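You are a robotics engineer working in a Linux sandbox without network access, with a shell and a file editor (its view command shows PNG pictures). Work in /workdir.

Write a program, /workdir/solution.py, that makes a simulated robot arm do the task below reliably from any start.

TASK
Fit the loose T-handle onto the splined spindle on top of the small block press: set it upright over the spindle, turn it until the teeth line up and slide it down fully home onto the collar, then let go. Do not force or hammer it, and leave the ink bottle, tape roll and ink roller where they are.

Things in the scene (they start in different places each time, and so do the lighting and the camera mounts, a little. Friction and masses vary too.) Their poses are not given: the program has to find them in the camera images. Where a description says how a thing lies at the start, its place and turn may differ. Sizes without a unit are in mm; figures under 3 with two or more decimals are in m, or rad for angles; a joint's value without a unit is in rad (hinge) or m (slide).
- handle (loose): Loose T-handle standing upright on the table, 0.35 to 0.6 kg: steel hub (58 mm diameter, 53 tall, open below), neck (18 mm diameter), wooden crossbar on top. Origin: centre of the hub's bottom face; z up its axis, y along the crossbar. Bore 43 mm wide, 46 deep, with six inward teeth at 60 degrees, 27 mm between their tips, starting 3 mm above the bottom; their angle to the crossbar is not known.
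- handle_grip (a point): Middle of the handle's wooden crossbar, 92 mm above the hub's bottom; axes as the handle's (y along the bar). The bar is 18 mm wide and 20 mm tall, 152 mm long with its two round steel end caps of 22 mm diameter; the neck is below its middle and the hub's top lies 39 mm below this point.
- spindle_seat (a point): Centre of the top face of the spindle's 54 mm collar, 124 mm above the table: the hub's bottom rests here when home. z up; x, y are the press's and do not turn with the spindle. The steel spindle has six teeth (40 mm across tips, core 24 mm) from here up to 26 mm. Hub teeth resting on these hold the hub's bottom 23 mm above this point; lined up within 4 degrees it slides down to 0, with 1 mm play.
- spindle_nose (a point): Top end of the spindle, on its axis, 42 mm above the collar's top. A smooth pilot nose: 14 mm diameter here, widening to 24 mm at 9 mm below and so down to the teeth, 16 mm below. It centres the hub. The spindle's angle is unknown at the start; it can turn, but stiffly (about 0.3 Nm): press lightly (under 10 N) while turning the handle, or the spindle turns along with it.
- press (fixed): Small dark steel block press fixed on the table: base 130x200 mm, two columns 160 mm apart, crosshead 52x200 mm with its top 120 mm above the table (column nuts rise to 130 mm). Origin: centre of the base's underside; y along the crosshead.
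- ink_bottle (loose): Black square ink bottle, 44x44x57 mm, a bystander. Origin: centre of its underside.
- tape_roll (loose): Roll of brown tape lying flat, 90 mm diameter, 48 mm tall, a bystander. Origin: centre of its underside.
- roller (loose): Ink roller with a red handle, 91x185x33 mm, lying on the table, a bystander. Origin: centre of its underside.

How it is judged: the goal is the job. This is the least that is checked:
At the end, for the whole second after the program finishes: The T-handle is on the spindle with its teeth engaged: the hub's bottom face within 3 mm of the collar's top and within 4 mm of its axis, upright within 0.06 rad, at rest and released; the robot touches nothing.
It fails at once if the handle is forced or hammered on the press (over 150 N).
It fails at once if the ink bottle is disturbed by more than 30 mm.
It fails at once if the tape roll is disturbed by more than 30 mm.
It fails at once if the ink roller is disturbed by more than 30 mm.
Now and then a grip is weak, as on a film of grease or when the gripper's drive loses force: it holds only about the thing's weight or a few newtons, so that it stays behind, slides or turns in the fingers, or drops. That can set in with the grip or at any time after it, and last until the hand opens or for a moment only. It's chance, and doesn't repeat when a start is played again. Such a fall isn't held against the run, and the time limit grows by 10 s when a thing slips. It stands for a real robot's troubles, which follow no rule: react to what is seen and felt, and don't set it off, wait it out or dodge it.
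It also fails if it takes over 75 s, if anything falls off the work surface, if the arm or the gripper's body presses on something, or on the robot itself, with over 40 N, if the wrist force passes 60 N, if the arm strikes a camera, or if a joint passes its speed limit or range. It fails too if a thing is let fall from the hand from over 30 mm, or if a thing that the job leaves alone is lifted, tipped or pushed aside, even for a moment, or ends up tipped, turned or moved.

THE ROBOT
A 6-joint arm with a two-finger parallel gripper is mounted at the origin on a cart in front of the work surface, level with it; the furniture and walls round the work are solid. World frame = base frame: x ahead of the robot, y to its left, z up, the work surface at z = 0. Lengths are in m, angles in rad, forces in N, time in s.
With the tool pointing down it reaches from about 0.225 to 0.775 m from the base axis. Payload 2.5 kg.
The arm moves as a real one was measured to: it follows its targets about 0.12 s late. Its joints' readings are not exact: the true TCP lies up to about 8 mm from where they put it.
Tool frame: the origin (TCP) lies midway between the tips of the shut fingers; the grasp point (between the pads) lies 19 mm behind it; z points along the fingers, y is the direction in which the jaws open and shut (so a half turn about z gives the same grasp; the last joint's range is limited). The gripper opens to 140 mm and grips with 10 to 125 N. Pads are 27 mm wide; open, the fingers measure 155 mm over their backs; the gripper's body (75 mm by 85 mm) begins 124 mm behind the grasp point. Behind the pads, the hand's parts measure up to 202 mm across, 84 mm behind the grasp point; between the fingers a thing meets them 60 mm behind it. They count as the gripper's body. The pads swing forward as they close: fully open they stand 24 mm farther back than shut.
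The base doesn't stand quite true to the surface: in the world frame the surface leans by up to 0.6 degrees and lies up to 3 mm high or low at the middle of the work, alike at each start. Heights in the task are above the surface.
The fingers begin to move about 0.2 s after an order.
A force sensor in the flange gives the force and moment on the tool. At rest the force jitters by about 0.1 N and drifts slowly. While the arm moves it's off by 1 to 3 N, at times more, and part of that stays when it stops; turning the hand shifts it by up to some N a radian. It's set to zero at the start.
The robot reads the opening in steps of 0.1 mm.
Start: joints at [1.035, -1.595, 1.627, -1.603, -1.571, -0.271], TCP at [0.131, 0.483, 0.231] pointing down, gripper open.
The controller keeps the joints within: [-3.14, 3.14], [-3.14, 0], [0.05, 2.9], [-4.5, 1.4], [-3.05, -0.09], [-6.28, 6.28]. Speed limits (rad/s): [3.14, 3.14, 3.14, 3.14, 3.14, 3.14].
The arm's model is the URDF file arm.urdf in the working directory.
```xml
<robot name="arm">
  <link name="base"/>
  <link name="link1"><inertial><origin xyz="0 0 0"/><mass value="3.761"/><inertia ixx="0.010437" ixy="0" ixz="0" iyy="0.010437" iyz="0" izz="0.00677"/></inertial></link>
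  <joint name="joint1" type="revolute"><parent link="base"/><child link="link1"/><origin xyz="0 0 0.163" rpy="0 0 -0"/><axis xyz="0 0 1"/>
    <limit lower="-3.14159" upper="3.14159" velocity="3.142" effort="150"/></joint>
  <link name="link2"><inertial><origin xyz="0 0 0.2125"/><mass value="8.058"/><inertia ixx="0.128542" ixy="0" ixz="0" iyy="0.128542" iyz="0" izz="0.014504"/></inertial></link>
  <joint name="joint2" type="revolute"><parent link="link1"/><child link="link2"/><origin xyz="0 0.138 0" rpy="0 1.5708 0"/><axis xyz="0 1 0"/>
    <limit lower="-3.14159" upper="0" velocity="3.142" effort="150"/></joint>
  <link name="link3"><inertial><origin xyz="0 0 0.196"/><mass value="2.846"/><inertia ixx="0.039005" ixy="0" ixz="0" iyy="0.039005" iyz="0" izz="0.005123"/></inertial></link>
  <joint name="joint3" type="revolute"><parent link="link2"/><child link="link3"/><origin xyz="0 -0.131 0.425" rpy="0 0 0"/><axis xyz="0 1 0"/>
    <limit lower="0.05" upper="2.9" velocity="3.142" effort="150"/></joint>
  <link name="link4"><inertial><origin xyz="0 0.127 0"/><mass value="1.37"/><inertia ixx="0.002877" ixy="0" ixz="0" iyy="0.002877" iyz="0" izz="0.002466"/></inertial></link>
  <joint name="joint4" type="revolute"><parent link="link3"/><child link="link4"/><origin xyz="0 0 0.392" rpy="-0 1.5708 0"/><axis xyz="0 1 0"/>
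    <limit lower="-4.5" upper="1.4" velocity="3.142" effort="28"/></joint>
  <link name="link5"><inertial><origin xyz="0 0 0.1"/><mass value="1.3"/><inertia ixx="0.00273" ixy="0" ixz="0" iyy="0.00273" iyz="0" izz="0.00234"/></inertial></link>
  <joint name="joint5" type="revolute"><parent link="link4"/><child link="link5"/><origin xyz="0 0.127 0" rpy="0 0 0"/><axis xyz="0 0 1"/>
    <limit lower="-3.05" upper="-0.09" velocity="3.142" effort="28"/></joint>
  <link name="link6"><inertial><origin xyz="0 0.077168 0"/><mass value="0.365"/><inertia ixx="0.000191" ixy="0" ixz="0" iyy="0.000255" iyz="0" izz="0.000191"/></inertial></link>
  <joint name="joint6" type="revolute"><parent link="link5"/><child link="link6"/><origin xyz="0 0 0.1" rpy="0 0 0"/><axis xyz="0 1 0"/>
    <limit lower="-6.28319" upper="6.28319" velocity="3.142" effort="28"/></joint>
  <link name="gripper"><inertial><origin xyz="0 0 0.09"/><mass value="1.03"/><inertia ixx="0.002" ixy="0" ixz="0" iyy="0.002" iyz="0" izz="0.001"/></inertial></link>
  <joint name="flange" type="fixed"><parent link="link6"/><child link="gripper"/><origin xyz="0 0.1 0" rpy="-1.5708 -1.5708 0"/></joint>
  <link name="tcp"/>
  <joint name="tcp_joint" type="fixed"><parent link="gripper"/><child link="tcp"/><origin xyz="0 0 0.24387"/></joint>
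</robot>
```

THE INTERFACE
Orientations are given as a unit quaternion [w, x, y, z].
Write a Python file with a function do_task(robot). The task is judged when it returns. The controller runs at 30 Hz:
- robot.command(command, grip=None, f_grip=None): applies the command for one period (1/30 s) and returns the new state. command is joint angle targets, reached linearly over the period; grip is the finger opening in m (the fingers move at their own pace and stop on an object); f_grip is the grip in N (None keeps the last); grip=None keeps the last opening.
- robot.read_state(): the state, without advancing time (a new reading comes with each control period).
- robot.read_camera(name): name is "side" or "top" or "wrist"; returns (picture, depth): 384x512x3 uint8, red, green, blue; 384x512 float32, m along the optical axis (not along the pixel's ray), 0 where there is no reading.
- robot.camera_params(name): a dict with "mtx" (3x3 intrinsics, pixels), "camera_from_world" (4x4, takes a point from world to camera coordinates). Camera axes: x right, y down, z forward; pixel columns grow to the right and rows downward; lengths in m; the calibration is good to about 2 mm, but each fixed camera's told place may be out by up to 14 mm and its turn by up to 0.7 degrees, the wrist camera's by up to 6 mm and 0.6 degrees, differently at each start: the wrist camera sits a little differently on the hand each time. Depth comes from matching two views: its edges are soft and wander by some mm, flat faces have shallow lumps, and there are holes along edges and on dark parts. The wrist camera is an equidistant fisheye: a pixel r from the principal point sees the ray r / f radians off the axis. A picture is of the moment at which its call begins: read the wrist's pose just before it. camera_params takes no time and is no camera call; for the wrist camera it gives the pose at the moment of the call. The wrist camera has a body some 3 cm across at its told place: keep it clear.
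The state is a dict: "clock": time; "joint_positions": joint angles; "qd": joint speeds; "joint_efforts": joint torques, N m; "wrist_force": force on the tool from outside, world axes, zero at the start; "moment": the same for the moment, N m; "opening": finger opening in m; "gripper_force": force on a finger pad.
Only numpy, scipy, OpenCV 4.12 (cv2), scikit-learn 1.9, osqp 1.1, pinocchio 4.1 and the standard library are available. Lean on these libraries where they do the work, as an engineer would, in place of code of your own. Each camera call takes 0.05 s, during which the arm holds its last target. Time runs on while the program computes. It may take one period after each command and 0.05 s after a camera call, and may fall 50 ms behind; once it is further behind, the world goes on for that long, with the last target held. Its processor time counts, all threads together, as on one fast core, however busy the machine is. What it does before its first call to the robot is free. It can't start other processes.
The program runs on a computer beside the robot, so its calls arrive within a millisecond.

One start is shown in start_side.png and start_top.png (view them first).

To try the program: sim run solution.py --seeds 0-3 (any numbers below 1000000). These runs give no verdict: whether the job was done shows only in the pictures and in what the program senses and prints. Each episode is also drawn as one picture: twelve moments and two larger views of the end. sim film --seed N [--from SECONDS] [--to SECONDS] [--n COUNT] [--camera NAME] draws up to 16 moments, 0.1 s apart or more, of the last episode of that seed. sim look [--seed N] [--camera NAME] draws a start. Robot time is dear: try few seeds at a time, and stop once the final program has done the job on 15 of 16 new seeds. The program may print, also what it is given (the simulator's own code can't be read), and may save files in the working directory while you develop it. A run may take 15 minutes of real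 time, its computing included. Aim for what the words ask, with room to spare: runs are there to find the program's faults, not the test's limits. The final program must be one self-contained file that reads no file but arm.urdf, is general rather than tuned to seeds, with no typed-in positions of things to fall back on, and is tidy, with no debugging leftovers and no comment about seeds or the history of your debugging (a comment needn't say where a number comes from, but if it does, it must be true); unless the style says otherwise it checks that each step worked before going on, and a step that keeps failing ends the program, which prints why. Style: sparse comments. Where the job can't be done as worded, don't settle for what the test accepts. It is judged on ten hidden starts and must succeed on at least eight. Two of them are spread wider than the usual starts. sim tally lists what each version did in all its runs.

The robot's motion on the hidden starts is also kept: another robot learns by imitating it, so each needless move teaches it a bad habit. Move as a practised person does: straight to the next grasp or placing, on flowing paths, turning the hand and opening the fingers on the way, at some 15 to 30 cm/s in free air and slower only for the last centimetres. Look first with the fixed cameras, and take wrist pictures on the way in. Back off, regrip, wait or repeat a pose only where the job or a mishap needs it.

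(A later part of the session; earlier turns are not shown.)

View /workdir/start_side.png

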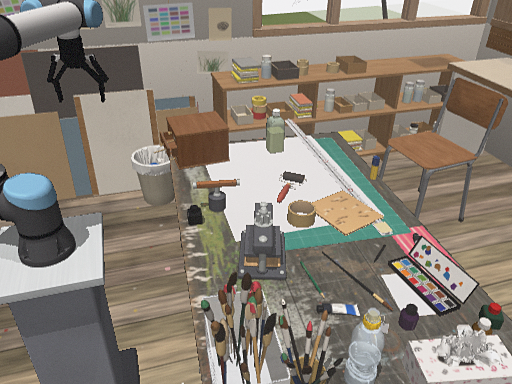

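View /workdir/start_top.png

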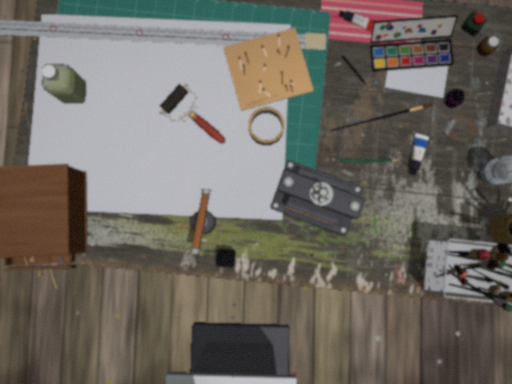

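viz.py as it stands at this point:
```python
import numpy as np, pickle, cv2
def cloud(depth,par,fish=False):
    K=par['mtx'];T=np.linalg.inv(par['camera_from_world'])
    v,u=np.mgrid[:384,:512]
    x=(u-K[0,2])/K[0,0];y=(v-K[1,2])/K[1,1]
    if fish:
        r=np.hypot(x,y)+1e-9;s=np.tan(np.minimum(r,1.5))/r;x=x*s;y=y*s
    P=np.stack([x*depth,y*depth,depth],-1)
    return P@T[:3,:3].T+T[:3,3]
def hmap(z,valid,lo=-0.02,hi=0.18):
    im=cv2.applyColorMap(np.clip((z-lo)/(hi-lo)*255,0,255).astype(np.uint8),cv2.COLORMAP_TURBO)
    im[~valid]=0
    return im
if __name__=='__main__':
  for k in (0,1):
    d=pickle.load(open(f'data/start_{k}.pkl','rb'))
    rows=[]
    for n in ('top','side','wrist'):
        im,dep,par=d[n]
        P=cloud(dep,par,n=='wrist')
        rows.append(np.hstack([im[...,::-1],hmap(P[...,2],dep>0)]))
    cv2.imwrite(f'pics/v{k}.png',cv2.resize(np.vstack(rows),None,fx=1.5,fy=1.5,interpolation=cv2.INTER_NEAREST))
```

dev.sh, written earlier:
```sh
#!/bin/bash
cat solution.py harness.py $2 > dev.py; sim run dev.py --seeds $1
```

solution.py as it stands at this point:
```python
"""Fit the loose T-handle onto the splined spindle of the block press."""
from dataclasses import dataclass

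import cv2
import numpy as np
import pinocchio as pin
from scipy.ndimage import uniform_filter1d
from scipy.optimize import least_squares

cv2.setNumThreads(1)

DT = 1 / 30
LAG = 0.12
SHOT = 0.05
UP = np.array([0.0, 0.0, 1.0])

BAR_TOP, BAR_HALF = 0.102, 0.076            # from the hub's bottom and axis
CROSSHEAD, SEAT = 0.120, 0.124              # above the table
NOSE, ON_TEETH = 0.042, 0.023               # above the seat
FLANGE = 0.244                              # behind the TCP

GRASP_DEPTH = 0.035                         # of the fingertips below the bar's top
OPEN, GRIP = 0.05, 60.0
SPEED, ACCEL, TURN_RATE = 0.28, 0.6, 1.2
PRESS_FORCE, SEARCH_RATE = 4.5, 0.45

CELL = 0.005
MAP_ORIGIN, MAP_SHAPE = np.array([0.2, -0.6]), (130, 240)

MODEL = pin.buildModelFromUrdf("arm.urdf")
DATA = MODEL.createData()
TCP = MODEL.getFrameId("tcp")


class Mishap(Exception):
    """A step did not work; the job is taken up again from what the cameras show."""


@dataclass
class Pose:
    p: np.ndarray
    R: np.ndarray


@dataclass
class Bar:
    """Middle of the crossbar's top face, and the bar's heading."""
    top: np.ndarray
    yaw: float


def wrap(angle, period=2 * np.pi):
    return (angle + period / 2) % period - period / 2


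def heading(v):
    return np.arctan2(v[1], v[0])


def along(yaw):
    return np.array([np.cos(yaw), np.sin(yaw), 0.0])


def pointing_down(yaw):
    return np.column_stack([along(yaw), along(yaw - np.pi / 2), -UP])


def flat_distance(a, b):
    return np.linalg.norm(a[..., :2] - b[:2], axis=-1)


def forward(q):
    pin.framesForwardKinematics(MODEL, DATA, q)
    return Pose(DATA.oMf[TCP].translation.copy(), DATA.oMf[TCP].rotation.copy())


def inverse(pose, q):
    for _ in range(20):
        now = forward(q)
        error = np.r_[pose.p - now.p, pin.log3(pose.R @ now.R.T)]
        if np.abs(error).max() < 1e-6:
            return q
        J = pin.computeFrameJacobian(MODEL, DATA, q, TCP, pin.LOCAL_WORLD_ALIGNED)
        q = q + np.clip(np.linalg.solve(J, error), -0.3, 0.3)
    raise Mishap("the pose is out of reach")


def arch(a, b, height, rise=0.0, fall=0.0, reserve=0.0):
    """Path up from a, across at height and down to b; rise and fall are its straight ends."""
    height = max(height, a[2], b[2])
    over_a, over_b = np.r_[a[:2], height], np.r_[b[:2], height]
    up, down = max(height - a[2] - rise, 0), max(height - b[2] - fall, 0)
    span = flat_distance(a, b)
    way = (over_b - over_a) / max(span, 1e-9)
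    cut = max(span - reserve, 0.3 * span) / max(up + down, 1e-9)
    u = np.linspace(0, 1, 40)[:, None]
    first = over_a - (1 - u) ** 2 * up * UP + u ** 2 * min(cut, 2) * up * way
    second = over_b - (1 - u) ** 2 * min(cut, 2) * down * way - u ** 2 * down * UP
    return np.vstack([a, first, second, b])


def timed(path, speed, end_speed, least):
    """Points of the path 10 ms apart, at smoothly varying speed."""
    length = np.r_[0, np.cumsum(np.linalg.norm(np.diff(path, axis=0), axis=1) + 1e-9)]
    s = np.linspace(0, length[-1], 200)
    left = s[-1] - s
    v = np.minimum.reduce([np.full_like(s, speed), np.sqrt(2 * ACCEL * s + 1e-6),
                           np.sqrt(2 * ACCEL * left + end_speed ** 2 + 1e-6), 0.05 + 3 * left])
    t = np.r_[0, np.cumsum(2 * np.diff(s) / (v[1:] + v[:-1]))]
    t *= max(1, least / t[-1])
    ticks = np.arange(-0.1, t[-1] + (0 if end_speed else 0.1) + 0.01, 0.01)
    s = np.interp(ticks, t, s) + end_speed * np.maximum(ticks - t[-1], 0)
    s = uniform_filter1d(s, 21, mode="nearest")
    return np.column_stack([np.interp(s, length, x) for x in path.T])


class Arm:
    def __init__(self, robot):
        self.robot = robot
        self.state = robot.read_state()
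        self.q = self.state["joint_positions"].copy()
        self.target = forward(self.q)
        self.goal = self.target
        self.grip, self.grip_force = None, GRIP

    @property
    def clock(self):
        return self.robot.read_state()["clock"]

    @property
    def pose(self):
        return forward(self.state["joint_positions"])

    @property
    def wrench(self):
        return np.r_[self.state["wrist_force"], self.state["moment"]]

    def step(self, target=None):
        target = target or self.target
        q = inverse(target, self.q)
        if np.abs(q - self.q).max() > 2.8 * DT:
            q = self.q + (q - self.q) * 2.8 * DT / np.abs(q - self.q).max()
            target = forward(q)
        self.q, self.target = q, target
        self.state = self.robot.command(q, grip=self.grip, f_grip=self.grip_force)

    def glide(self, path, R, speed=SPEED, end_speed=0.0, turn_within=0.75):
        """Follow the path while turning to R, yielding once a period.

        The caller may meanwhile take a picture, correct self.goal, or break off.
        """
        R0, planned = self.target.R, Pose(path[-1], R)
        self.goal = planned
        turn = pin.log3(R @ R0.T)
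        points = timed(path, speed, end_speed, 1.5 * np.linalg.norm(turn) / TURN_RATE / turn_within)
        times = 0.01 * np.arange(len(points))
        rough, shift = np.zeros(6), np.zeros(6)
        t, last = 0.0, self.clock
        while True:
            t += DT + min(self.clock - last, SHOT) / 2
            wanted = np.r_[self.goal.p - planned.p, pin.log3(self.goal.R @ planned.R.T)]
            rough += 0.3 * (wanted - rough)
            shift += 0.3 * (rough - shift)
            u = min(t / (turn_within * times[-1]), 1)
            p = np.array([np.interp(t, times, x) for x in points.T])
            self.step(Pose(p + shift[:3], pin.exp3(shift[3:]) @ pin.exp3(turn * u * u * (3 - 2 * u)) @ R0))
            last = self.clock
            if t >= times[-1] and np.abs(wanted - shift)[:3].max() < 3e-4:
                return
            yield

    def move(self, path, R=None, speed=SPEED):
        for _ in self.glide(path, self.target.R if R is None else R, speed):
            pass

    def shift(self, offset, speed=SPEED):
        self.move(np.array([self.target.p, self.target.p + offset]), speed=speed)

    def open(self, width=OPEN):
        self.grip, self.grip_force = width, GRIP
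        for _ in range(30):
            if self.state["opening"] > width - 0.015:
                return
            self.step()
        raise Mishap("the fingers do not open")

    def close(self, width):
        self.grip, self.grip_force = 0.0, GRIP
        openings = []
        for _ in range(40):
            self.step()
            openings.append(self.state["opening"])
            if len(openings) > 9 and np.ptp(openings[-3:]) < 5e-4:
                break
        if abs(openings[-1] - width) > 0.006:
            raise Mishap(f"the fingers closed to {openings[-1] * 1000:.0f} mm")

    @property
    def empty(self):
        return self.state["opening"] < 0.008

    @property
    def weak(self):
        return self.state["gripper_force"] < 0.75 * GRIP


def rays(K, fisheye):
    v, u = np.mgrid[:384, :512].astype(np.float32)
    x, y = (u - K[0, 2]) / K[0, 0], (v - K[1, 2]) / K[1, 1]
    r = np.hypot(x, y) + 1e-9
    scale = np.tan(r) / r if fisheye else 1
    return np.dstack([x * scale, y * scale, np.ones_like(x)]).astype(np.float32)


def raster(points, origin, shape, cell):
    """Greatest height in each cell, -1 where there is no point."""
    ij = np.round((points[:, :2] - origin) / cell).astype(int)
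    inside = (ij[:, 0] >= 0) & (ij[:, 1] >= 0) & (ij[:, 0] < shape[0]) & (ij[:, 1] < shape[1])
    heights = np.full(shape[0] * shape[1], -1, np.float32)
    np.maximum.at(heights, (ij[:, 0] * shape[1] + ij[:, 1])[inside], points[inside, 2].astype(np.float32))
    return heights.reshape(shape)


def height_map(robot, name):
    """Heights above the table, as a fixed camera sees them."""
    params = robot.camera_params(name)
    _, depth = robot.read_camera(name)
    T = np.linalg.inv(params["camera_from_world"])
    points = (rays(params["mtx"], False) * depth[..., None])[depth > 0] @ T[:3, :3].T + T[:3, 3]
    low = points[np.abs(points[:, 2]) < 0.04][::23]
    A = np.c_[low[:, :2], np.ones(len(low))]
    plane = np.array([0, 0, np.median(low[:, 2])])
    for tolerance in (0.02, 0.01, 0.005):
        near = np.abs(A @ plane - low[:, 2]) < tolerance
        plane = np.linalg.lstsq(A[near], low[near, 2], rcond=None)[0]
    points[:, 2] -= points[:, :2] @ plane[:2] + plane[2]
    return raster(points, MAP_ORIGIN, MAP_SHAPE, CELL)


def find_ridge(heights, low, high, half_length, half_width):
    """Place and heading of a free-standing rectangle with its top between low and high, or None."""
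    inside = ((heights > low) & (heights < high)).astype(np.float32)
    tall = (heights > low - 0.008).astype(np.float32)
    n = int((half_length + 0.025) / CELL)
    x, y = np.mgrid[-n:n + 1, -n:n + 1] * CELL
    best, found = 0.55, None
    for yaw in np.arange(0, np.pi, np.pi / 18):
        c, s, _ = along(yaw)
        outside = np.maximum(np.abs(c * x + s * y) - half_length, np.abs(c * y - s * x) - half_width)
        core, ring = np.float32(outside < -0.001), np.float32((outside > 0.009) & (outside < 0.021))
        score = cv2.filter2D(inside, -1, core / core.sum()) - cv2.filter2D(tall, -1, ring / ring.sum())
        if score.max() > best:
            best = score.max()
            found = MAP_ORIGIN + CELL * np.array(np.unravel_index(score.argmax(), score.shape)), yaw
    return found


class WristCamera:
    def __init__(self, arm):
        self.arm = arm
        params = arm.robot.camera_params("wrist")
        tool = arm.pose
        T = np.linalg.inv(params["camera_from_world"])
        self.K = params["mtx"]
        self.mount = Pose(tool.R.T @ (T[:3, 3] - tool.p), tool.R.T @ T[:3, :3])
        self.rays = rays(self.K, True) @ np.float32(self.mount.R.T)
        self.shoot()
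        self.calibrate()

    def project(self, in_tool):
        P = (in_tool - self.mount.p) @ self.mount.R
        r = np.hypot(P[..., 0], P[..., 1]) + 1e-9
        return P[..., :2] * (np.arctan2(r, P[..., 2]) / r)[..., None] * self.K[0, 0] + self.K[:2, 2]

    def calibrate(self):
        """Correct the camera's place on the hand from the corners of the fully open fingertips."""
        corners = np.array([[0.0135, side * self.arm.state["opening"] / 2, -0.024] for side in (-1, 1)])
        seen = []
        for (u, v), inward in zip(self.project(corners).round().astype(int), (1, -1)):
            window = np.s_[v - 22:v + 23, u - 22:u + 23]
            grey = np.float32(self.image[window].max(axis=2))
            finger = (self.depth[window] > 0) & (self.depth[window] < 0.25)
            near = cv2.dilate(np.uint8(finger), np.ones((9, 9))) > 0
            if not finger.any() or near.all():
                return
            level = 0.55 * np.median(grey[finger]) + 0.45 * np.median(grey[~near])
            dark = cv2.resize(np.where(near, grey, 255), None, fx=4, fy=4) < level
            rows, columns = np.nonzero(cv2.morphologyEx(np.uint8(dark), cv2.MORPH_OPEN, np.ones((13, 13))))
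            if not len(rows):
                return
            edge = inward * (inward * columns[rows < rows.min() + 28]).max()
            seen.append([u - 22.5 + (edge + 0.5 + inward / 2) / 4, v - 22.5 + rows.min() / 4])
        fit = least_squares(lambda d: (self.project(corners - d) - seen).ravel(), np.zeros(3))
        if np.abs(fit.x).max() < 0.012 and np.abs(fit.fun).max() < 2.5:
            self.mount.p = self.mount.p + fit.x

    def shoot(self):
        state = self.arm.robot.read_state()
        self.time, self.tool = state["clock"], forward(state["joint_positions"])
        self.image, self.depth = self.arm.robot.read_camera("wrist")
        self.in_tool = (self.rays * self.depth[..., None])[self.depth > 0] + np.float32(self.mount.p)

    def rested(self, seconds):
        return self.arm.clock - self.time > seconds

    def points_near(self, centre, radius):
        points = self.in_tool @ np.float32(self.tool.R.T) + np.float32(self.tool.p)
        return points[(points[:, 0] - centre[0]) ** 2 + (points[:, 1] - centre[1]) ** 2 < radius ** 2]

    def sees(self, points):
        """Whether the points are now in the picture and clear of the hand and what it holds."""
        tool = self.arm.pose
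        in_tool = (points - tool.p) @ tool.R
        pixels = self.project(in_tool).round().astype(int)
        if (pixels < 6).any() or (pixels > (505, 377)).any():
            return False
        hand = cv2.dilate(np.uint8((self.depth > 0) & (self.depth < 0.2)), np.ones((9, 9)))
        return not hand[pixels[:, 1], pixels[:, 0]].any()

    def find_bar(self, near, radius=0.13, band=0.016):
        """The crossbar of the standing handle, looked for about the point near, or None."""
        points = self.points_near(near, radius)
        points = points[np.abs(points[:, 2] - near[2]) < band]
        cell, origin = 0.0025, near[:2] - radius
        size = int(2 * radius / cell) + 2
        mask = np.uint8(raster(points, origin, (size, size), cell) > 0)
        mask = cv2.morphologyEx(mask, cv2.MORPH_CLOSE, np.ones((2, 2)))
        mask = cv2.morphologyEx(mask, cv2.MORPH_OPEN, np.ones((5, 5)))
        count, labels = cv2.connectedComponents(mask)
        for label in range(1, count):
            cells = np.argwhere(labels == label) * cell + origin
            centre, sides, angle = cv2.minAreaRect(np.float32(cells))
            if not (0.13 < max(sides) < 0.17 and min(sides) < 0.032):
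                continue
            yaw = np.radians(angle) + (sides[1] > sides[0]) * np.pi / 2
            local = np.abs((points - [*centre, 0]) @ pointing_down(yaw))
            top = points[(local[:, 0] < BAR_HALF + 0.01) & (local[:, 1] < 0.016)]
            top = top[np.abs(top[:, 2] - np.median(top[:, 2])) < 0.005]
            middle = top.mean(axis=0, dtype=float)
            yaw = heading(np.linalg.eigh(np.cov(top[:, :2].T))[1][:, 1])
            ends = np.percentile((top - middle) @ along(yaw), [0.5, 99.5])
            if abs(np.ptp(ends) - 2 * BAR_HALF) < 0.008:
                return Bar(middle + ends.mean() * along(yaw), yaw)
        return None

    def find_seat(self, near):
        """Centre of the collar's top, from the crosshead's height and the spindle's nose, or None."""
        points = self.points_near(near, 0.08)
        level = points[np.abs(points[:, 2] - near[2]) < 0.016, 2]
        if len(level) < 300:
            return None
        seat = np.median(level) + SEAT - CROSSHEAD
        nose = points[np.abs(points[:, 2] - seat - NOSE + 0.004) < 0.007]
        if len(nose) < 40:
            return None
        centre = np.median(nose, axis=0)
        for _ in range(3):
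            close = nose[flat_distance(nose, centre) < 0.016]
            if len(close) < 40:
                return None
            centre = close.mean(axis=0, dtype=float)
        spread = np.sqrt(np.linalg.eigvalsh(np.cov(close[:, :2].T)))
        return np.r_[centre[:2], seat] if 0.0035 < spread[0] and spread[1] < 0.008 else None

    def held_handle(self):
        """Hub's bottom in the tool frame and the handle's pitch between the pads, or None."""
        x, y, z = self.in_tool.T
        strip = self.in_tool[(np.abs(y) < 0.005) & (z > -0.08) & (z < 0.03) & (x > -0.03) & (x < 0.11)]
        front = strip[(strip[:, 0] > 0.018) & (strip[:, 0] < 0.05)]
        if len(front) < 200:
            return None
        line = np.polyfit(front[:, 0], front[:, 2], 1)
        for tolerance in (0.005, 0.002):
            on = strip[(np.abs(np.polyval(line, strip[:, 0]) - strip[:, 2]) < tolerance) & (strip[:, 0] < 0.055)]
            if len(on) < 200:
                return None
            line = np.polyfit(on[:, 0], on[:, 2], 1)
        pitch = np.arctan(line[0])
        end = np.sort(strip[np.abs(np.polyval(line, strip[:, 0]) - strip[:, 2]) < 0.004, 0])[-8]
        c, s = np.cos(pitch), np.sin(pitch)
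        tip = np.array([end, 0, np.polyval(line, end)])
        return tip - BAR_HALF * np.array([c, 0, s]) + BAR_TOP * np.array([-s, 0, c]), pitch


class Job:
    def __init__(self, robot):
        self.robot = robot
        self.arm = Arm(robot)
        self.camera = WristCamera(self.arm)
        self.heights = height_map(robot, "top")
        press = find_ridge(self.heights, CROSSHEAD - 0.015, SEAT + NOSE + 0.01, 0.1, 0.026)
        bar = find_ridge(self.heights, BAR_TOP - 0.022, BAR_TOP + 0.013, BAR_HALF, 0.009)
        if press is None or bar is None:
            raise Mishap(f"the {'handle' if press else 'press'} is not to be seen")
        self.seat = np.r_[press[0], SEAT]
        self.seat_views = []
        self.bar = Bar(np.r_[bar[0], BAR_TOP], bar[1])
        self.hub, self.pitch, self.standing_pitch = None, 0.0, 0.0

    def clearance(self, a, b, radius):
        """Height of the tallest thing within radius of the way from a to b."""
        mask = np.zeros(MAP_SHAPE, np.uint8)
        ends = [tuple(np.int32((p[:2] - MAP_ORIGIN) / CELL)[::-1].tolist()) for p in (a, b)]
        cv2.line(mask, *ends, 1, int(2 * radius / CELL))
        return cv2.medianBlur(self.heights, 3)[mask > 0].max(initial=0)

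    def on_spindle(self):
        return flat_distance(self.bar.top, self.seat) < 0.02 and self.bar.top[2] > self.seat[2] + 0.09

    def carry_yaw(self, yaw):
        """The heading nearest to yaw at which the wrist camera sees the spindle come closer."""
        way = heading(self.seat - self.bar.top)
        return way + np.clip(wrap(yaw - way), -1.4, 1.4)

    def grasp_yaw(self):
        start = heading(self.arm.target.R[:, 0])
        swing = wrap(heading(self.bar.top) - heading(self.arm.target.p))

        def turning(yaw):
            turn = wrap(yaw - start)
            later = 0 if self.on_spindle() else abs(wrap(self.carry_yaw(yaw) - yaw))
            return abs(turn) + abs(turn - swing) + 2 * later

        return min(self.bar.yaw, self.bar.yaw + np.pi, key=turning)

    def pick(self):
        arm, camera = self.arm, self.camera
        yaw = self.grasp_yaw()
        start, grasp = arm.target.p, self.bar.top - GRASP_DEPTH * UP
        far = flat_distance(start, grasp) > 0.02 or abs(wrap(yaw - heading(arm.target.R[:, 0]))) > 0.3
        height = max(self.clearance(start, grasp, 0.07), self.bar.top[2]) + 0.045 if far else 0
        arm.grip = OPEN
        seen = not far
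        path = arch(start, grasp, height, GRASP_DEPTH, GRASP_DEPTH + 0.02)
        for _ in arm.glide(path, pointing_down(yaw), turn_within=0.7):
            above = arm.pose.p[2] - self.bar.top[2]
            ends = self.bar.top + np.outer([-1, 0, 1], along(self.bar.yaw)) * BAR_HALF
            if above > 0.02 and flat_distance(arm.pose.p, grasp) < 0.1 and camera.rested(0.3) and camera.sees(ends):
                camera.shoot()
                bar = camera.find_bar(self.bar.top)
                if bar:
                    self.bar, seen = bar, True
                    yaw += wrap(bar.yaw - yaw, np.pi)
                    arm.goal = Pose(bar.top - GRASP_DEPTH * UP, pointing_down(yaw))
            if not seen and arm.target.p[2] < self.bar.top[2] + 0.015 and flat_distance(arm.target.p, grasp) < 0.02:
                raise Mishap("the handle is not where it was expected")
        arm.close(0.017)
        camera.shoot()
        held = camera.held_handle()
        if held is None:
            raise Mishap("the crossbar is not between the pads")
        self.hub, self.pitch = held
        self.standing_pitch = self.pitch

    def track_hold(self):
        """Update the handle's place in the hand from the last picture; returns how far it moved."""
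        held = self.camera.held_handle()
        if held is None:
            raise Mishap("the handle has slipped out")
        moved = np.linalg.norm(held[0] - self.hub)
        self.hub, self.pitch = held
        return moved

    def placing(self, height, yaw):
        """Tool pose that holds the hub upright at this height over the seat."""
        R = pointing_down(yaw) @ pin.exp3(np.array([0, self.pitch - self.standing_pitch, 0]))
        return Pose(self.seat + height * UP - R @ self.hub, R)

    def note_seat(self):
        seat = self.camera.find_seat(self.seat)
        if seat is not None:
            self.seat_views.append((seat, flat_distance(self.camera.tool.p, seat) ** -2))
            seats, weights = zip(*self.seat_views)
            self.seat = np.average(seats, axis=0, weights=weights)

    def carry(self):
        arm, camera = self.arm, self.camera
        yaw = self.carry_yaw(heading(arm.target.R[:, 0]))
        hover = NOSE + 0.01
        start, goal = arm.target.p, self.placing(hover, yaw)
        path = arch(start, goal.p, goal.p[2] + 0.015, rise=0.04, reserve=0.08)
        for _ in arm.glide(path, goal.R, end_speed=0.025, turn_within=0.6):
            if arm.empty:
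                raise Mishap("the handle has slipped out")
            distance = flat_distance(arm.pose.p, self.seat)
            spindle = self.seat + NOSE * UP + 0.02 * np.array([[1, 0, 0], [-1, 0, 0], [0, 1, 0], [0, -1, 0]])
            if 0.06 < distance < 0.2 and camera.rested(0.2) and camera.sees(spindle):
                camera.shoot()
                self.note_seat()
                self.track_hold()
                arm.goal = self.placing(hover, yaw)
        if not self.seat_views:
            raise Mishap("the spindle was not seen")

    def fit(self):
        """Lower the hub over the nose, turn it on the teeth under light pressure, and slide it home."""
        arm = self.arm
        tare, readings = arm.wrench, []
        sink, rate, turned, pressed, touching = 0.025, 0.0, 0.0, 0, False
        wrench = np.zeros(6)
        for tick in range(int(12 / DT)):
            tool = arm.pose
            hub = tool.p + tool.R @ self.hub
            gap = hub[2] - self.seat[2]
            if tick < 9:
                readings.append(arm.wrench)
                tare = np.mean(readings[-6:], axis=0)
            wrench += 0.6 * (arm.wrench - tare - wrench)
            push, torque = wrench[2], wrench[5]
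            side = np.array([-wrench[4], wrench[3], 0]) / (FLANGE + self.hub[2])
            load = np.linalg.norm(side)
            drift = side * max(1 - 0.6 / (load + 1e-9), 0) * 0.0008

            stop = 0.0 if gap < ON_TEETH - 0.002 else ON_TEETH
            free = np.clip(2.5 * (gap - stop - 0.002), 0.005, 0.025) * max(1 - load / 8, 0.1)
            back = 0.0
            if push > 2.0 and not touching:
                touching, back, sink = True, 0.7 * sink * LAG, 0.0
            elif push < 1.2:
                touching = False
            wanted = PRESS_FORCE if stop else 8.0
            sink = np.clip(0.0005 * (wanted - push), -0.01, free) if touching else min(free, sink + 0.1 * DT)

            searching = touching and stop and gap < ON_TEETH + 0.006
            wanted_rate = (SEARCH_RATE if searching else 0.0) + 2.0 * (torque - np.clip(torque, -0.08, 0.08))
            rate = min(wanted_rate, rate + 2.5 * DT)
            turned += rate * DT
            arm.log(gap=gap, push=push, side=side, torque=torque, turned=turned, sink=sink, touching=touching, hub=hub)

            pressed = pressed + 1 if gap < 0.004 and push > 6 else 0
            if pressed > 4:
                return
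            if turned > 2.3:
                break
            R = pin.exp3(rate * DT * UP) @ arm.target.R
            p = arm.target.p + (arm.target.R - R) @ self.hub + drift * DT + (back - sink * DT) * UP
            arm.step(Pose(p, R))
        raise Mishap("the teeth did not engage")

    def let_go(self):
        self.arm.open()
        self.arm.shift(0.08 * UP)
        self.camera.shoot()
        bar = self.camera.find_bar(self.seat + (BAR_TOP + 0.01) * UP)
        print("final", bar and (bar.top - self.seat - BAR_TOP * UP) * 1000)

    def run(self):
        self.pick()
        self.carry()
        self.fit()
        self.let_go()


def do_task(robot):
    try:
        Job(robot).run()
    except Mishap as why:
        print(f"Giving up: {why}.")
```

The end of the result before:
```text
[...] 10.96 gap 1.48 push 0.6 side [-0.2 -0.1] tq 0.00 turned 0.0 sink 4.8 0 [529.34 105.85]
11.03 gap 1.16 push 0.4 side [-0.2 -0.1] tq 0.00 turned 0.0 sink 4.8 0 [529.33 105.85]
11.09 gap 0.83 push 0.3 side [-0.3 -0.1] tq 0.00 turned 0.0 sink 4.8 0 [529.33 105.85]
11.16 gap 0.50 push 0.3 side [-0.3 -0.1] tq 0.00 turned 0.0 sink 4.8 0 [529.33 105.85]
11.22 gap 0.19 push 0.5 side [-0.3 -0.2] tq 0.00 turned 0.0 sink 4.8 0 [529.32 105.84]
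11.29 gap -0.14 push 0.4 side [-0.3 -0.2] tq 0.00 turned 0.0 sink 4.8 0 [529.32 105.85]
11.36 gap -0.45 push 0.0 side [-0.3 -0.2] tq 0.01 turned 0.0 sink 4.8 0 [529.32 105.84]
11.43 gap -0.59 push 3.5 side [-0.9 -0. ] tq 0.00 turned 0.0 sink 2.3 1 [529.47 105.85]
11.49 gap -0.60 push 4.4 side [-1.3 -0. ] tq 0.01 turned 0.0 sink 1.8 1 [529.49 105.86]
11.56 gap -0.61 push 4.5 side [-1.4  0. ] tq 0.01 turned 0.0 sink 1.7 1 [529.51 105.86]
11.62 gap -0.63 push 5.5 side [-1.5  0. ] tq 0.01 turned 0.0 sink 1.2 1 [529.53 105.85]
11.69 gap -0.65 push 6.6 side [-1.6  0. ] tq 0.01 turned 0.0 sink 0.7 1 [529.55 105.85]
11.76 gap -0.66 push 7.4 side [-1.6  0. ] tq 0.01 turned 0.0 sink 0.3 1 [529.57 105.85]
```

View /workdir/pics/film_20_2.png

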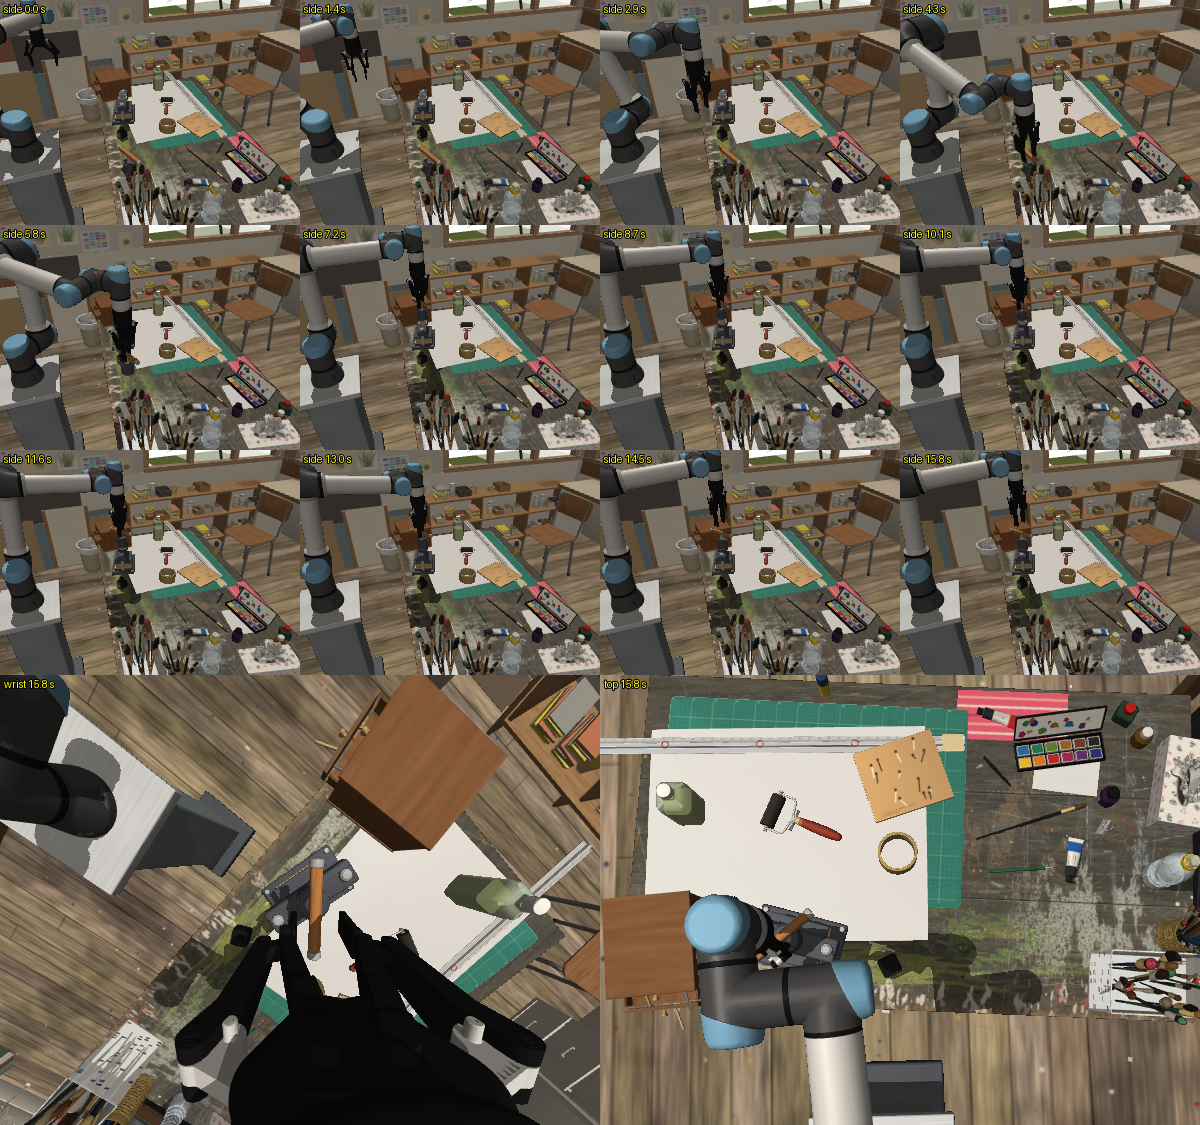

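```bash
cd /workdir; cat > replay.py <<'E'
import pickle,numpy as np,cv2
import solution as S
from viz import hmap
np.set_printoptions(precision=4,suppress=True,linewidth=200)
class R:
    def __init__(s,L): s.L=L;s.i=0
    def read_state(s): return s.L['pic'][s.i][1]
    def camera_params(s,n): return s.L['pic'][s.i][2]
    def read_camera(s,n): return s.L['pic'][s.i][3:]
def load(n):
    L=pickle.load(open(f'data/run_{n}.pkl','rb'));r=R(L);c=S.WristCamera(S.Arm(r))
    def at(i): r.i=i;c.shoot();return c
    return L,at
def sheet(L,name,idx=None,depth=False):
    ims=[]
    for i,(n,st,par,im,d) in enumerate(L['pic']):
        if idx is not None and i not in idx: continue
        a=im[...,::-1].copy();cv2.putText(a,f'{i} {n} {st["clock"]:.2f}',(5,20),0,0.7,(0,255,255),2);ims.append(a)
    while len(ims)%4: ims.append(ims[0]*0)
    cv2.imwrite(f'pics/{name}.png',np.vstack([np.hstack(ims[i:i+4]) for i in range(0,len(ims),4)]))
E
python3 - <<'E'
from replay import *
out=[]
for n,top,yaw in((7645705910,[0.4515,-0.2761,0.0977],1.999),(7641708147,[0.4579,-0.1685,0.0988],.803)):
    L,at=load(n);top=np.array(top)
    for i in (2,3,4):
        c=at(i);P=c.points_near(top,.13);l=(P-top)@S.pointing_down(yaw)
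        m=(np.abs(l[:,1])<.006)&(np.abs(l[:,2])<.005)
        print(i,c.tool.p,np.percentile(l[m,0],[0,.5,99.5,100])*1000)
        H=S.raster(P,top[:2]-.13,(106,106),.0025)
        out.append(np.vstack([c.image[...,::-1],cv2.resize(hmap(H,H>-.5,0,.13),(512,512),interpolation=0)]))
cv2.imwrite('pics/z.png',np.hstack([out[i] for i in (0,1,3,4)]))
E
```

View /workdir/pics/z.png

```text
2 [ 0.4218 -0.1906  0.2188] [-16.5422 -13.6383  75.2223  75.3598]
3 [ 0.4501 -0.2564  0.1823] [-78.2315 -72.074   72.172   72.6973]
4 [ 0.4516 -0.2764  0.063 ] [-46.1601 -39.5448  73.1471  73.7621]
2 [ 0.4124 -0.0963  0.2563] [-13.5436 -11.7719  73.3254  73.6037]
3 [ 0.4412 -0.1559  0.2098] [-75.1958 -73.193   73.5401  74.3395]
4 [ 0.4557 -0.1748  0.1363] [-77.6536 -73.7156  73.6591  74.2409]
```

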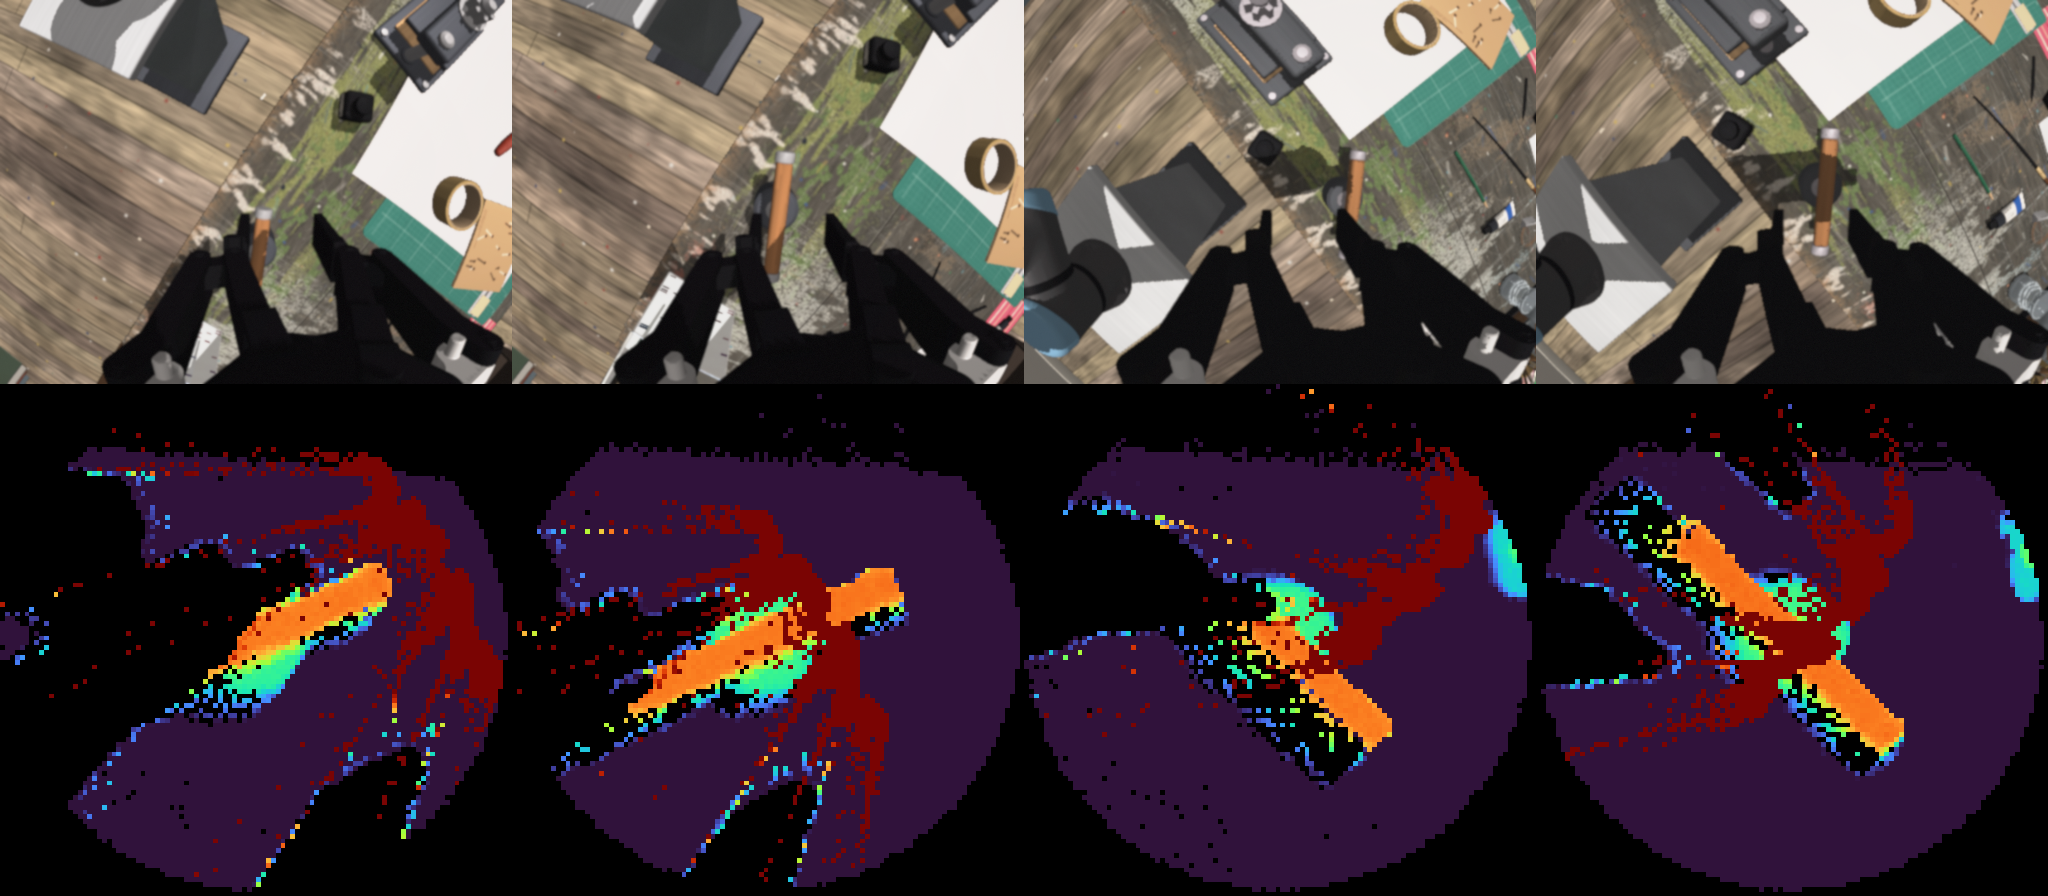

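```bash
cd /workdir; python3 - <<'E'
s=open('solution.py').read()
def rep(a,b):
    global s
    assert s.count(a)==1,a
    s=s.replace(a,b)
def between(a,b,new):
    global s
    i=s.index(a);j=s.index(b,i);s=s[:i]+new+s[j:]
rep("0.05 + 3 * left","0.04 + 2.5 * left")
rep("FLANGE = 0.244 ","SOFT_EDGE = 0.002                           # that depth pictures lose at the bar's ends\nFLANGE = 0.244 ")
rep("""        self.goal = self.target
""","""        self.goal, self.velocity = self.target, np.zeros(3)
""")
rep("""        self.q, self.target = q, target
""","""        self.velocity += 0.5 * ((target.p - self.target.p) / DT - self.velocity)
        self.q, self.target = q, target
""")
rep("""    def open(self""","""    def brake(self):
        velocity = self.velocity.copy()
        for share in np.linspace(1, 0, 2 + int(np.linalg.norm(velocity) / 0.05))[1:]:
            self.step(Pose(self.target.p + share * velocity * DT, self.target.R))

    def open(self""")
between("    def shoot(self)","    def find_seat",'''    def shoot(self):
        state = self.arm.robot.read_state()
        self.time, self.tool = state["clock"], forward(state["joint_positions"])
        self.image, self.depth = self.arm.robot.read_camera("wrist")
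        self.valid = self.depth > 0
        self.in_tool = (self.rays * self.depth[..., None])[self.valid] + np.float32(self.mount.p)
        self.points = cv2.transform(self.in_tool[None], np.c_[self.tool.R, self.tool.p])[0]

    def rested(self, seconds):
        return self.arm.clock - self.time > seconds

    def within(self, centre, radius):
        return (self.points[:, 0] - centre[0]) ** 2 + (self.points[:, 1] - centre[1]) ** 2 < radius ** 2

    def wooden(self, chosen):
        red, green, blue = np.float32(self.image[self.valid][chosen]).T
        return (red > 1.2 * green) & (red > 1.5 * blue) & (red > 25)

    def note_hand(self):
        """Remember which pixels the hand and what it holds cover."""
        x, y, z = self.in_tool.T
        hand = np.zeros(self.depth.shape, np.uint8)
        hand[self.valid] = (np.abs(x) < 0.085) & (np.abs(y) < 0.07) & (z < 0.03)
        self.hand = cv2.dilate(hand, np.ones((21, 21)))

    def sees(self, point):
        tool = self.arm.pose
        u, v = self.project((point - tool.p) @ tool.R).round().astype(int)
        return 20 < u < 492 and 20 < v < 364 and not self.hand[v, u]

    def find_bar(self, near, radius=0.13, band=0.016):
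        """The crossbar of the standing handle, looked for about the point near, or None."""
        chosen = self.within(near, radius) & (np.abs(self.points[:, 2] - near[2]) < band)
        points, wooden = self.points[chosen], self.wooden(chosen)
        cell, origin = 0.0025, near[:2] - radius
        size = int(2 * radius / cell) + 2
        mask = np.uint8(raster(points, origin, (size, size), cell) > 0)
        mask = cv2.morphologyEx(mask, cv2.MORPH_CLOSE, np.ones((3, 3)))
        mask = cv2.morphologyEx(mask, cv2.MORPH_OPEN, np.ones((5, 5)))
        count, labels = cv2.connectedComponents(mask)
        for label in range(1, count):
            cells = np.argwhere(labels == label) * cell + origin
            centre, sides, angle = cv2.minAreaRect(np.float32(cells))
            if not (0.055 < max(sides) < 0.17 and min(sides) < 0.032):
                continue
            yaw = np.radians(angle) + (sides[1] > sides[0]) * np.pi / 2
            local = np.abs((points - [*centre, 0]) @ pointing_down(yaw))
            inside = (local[:, 0] < max(sides) / 2 + 0.008) & (local[:, 1] < 0.016)
            top = points[inside]
            top = top[np.abs(top[:, 2] - np.median(top[:, 2])) < 0.005]
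            if wooden[inside].mean() < 0.4 or len(top) < 100:
                continue
            middle = top.mean(axis=0, dtype=float)
            axis = along(heading(np.linalg.eigh(np.cov(top[:, :2].T))[1][:, 1]))
            axis *= np.sign(axis @ self.tool.R[:, 0]) or 1
            # The fingers may hide the rear end; the one on the camera's side is in plain view.
            rear, front = np.percentile((top - middle) @ axis, [0.3, 99.7])
            whole = front - rear > 2 * BAR_HALF - 0.012
            if whole or axis @ self.tool.R[:, 0] > 0.7:
                return Bar(middle + (front + SOFT_EDGE - BAR_HALF) * axis, heading(axis))
        return None

''')
rep("points = self.points_near(near, 0.08)","points = self.points[self.within(near, 0.08)]")
rep("return tip - BAR_HALF * np.array","return tip + (SOFT_EDGE - BAR_HALF) * np.array")
rep("""        self.hub, self.pitch, self.standing_pitch = None, 0.0, 0.0
""","""        self.hub, self.pitch, self.standing_pitch = None, 0.0, 0.0
        self.table = None
""")
between("    def pick(self)","    def track_hold",'''    def pick(self):
        arm, camera = self.arm, self.camera
        yaw = self.grasp_yaw()
        start, grasp = arm.target.p, self.bar.top - GRASP_DEPTH * UP
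        far = flat_distance(start, grasp) > 0.012 or abs(wrap(yaw - heading(arm.target.R[:, 0]))) > 0.3
        height = max(self.clearance(start, grasp, 0.07), self.bar.top[2]) + 0.045 if far else 0
        arm.grip, seen = OPEN, not far
        path = arch(start, grasp, height, GRASP_DEPTH + 0.01, GRASP_DEPTH + 0.025 if far else 0.01)
        for _ in arm.glide(path, pointing_down(yaw), turn_within=0.65):
            above = arm.pose.p[2] - self.bar.top[2]
            if above > 0.02 and flat_distance(arm.pose.p, grasp) < 0.09 and camera.rested(0.3):
                camera.shoot()
                bar = camera.find_bar(self.bar.top)
                if bar:
                    self.bar, seen = bar, True
                    yaw += wrap(bar.yaw - yaw, np.pi)
                    arm.goal = Pose(bar.top - GRASP_DEPTH * UP, pointing_down(yaw))
            if not seen and arm.target.p[2] < self.bar.top[2] + 0.025 and flat_distance(arm.target.p, grasp) < 0.02:
                raise Mishap("the handle is not where it was expected")
        if self.table is None:
            self.table = self.bar.top[2] - BAR_TOP
            self.heights[self.footprint(self.bar.top, self.bar.top, BAR_HALF + 0.025) & self.own_heights()] = 0
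        arm.close(0.017)
        camera.shoot()
        camera.note_hand()
        held = camera.held_handle()
        if held is None:
            raise Mishap("the crossbar is not between the pads")
        self.hub, self.pitch = held
        self.standing_pitch = self.pitch

''')
between("    def carry(self)","def do_task",'''    def carry(self):
        arm, camera = self.arm, self.camera
        yaw = self.carry_yaw(heading(arm.target.R[:, 0]))
        hover = NOSE + 0.01
        start, goal = arm.target.p, self.placing(hover, yaw)
        path = arch(start, goal.p, goal.p[2] + 0.015, rise=0.04, reserve=0.08)
        for _ in arm.glide(path, goal.R, end_speed=ENTRY_SPEED, turn_within=0.6):
            if arm.empty:
                raise Mishap("the handle has slipped out")
            distance = flat_distance(arm.pose.p, self.seat)
            if arm.weak:
                arm.grip_force = TIGHT_GRIP
                if distance > 0.15:
                    raise Mishap("the grip has gone weak")
            in_view = distance < 0.2 and camera.sees(self.seat + NOSE * UP)
            if (in_view or arm.weak) and camera.rested(0.2):
                camera.shoot()
                self.note_seat()
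                self.track_hold()
                arm.goal = self.placing(hover, yaw)
        if not self.seat_views:
            raise Mishap("the spindle was not seen")

    def fit(self):
        """Lower the hub over the nose, turn it on the teeth under light pressure, and slide it home."""
        arm = self.arm
        readings, wrench = [], np.zeros(6)
        sink, rate, turned, pressed, touching = ENTRY_SPEED, 0.0, 0.0, 0, False
        for tick in range(int(12 / DT)):
            if tick < 8:
                readings.append(arm.wrench)
                tare = np.mean(readings[-6:], axis=0)
            gap = (arm.target.p + arm.target.R @ self.hub - self.seat)[2]
            wrench += 0.6 * (arm.wrench - tare - wrench)
            push, torque = wrench[2], wrench[5]
            # Sideways force is read from the moments, which drift far less as the hand turns.
            side = np.array([-wrench[4], wrench[3], 0]) / (FLANGE + self.hub[2])
            load = np.linalg.norm(side)
            drift = side * max(1 - 0.6 / (load + 1e-9), 0) * 0.0008

            stop = 0.0 if gap < ON_TEETH - 0.002 else ON_TEETH
            free = np.clip(5 * (gap - stop - 0.0005), 0.007, ENTRY_SPEED) * max(1 - load / 8, 0.1)
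            back = 0.0
            if push > 2.0 and not touching:
                touching, back, sink = True, 0.7 * sink * LAG, 0.0
            elif push < 1.2:
                touching = False
            wanted = PRESS_FORCE if stop else 10.0
            sink = np.clip(0.0005 * (wanted - push), -0.01, free) if touching else min(free, sink + 0.15 * DT)

            searching = touching and stop and gap < ON_TEETH + 0.006
            wanted_rate = (SEARCH_RATE if searching else 0.0) + 2.0 * (torque - np.clip(torque, -0.08, 0.08))
            rate = min(wanted_rate, rate + 2.5 * DT)
            turned += rate * DT
            arm.log(gap=gap, push=push, side=side, torque=torque, turned=turned, sink=sink, touching=touching, hub=arm.pose.p + arm.pose.R @ self.hub)

            pressed = pressed + 1 if gap < 0.003 and push > 5 else 0
            if pressed > 3:
                return
            if turned > 2.3:
                break
            if arm.empty:
                raise Mishap("the handle has slipped out")
            if arm.weak and gap < ON_TEETH + 0.002:
                raise Mishap("the grip has gone weak")
            R = pin.exp3(rate * DT * UP) @ arm.target.R
            p = arm.target.p + (arm.target.R - R) @ self.hub + drift * DT + (back - sink * DT) * UP
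            arm.step(Pose(p, R))
        raise Mishap("the teeth did not engage")

    def let_go(self):
        self.arm.open()
        self.arm.shift(0.08 * UP)
        self.camera.shoot()
        bar = self.camera.find_bar(self.seat + (BAR_TOP + 0.01) * UP)
        print("final", bar and (bar.top - self.seat - BAR_TOP * UP) * 1000)

    def run(self):
        self.pick()
        try:
            self.carry()
            self.fit()
            self.let_go()
        except Mishap as why:
            print(why)
            self.arm.brake()
            for _ in range(8):
                self.camera.shoot()
                self.camera.held_handle()
                for _ in range(3):
                    self.arm.step()


''')
rep("OPEN, GRIP = 0.05, 60.0","OPEN, GRIP, TIGHT_GRIP = 0.05, 60.0, 120.0")
rep("PRESS_FORCE, SEARCH_RATE = 4.5, 0.45","ENTRY_SPEED, PRESS_FORCE, SEARCH_RATE = 0.03, 4.5, 0.45")
rep("""            self.heights[self.footprint(self.bar.top, self.bar.top, BAR_HALF + 0.025) & self.own_heights()] = 0
""","")
open('solution.py','w').write(s)
E
cat > f_off.py <<'E'
_carry=Job.carry
def carry(self):
    _pl=self.placing
    rng=np.random.default_rng(time.time_ns()%2**32);a=rng.uniform(0,6.28);m=rng.choice([0.0012,0.002,0.0035,0.005]);print('offset',m,round(a,2))
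    def pl(h,y):
        p=_pl(h,y);return Pose(p.p+m*along(a),p.R)
    self.placing=pl
    _carry(self)
Job.carry=carry
E
./dev.sh 4-9 f_off.py
```

```text
seed 4: ran (14.62 s, 0.17 s of it while the program computed)
  peaks (forces smoothed over 0.04 s; joint_speed as a share of its limit): {'wrist_N': 5.72, 'joint_speed': 0.2}
  printed:
    offset 0.005 4.29
    final [-0.902  -1.3949 -0.3562]
    data/run_7880324359.pkl end 13.3 | pick@0.3 carry@3.8 fit@6.8 let_go@11.8
seed 5: ran (16.97 s, 0.18 s of it while the program computed)
  peaks (forces smoothed over 0.04 s; joint_speed as a share of its limit): {'wrist_N': 5.58, 'joint_speed': 0.25}
  printed:
    offset 0.0012 1.0
    the teeth did not engage
    data/run_7890423778.pkl end 15.7 | pick@0.3 carry@5.0 fit@7.5
seed 6: ran (14.97 s, 0.07 s of it while the program computed)
  peaks (forces smoothed over 0.04 s; joint_speed as a share of its limit): {'wrist_N': 5.07, 'joint_speed': 0.24}
  printed:
    offset 0.0035 1.17
    final [-0.6064 -0.4225  0.1623]
    data/run_7882748512.pkl end 13.7 | pick@0.2 carry@3.9 fit@6.6 let_go@12.2
seed 7: ran (12.99 s, 0.16 s of it while the program computed)
  peaks (forces smoothed over 0.04 s; joint_speed as a share of its limit): {'wrist_N': 5.45, 'joint_speed': 0.19}
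  printed:
    offset 0.0012 2.33
    final [ 0.7968  0.4979 -0.6169]
    data/run_7881243755.pkl end 11.7 | pick@0.3 carry@3.7 fit@6.7 let_go@10.2
seed 8: ran (14.95 s, 0.07 s of it while the program computed)
  peaks (forces smoothed over 0.04 s; joint_speed as a share of its limit): {'wrist_N': 4.99, 'joint_speed': 0.28}
  printed:
    offset 0.002 1.69
    final [ 0.6423  1.2477 -0.6997]
    data/run_7907428240.pkl end 13.7 | pick@0.2 carry@5.1 fit@7.7 let_go@12.2
seed 9: ran (17.76 s, 0.16 s of it while the program computed)
  peaks (forces smoothed over 0.04 s; joint_speed as a share of its limit): {'wrist_N': 5.18, 'joint_speed': 0.25}
  printed:
    offset 0.005 3.29
    final [ 1.0596 -1.2368 -1.8757]
    data/run_7912656658.pkl end 16.5 | pick@0.3 carry@5.9 fit@8.5 let_go@15.0
seed 4 drawn, picture: /workdir/pics/film_26_4.png
seed 5 drawn, picture: /workdir/pics/film_26_5.png
seed 6 drawn, picture: /workdir/pics/film_26_6.png
seed 7 drawn, picture: /workdir/pics/film_26_7.png
seed 8 drawn, picture: /workdir/pics/film_26_8.png
seed 9 drawn, picture: /workdir/pics/film_26_9.png
6 run
```

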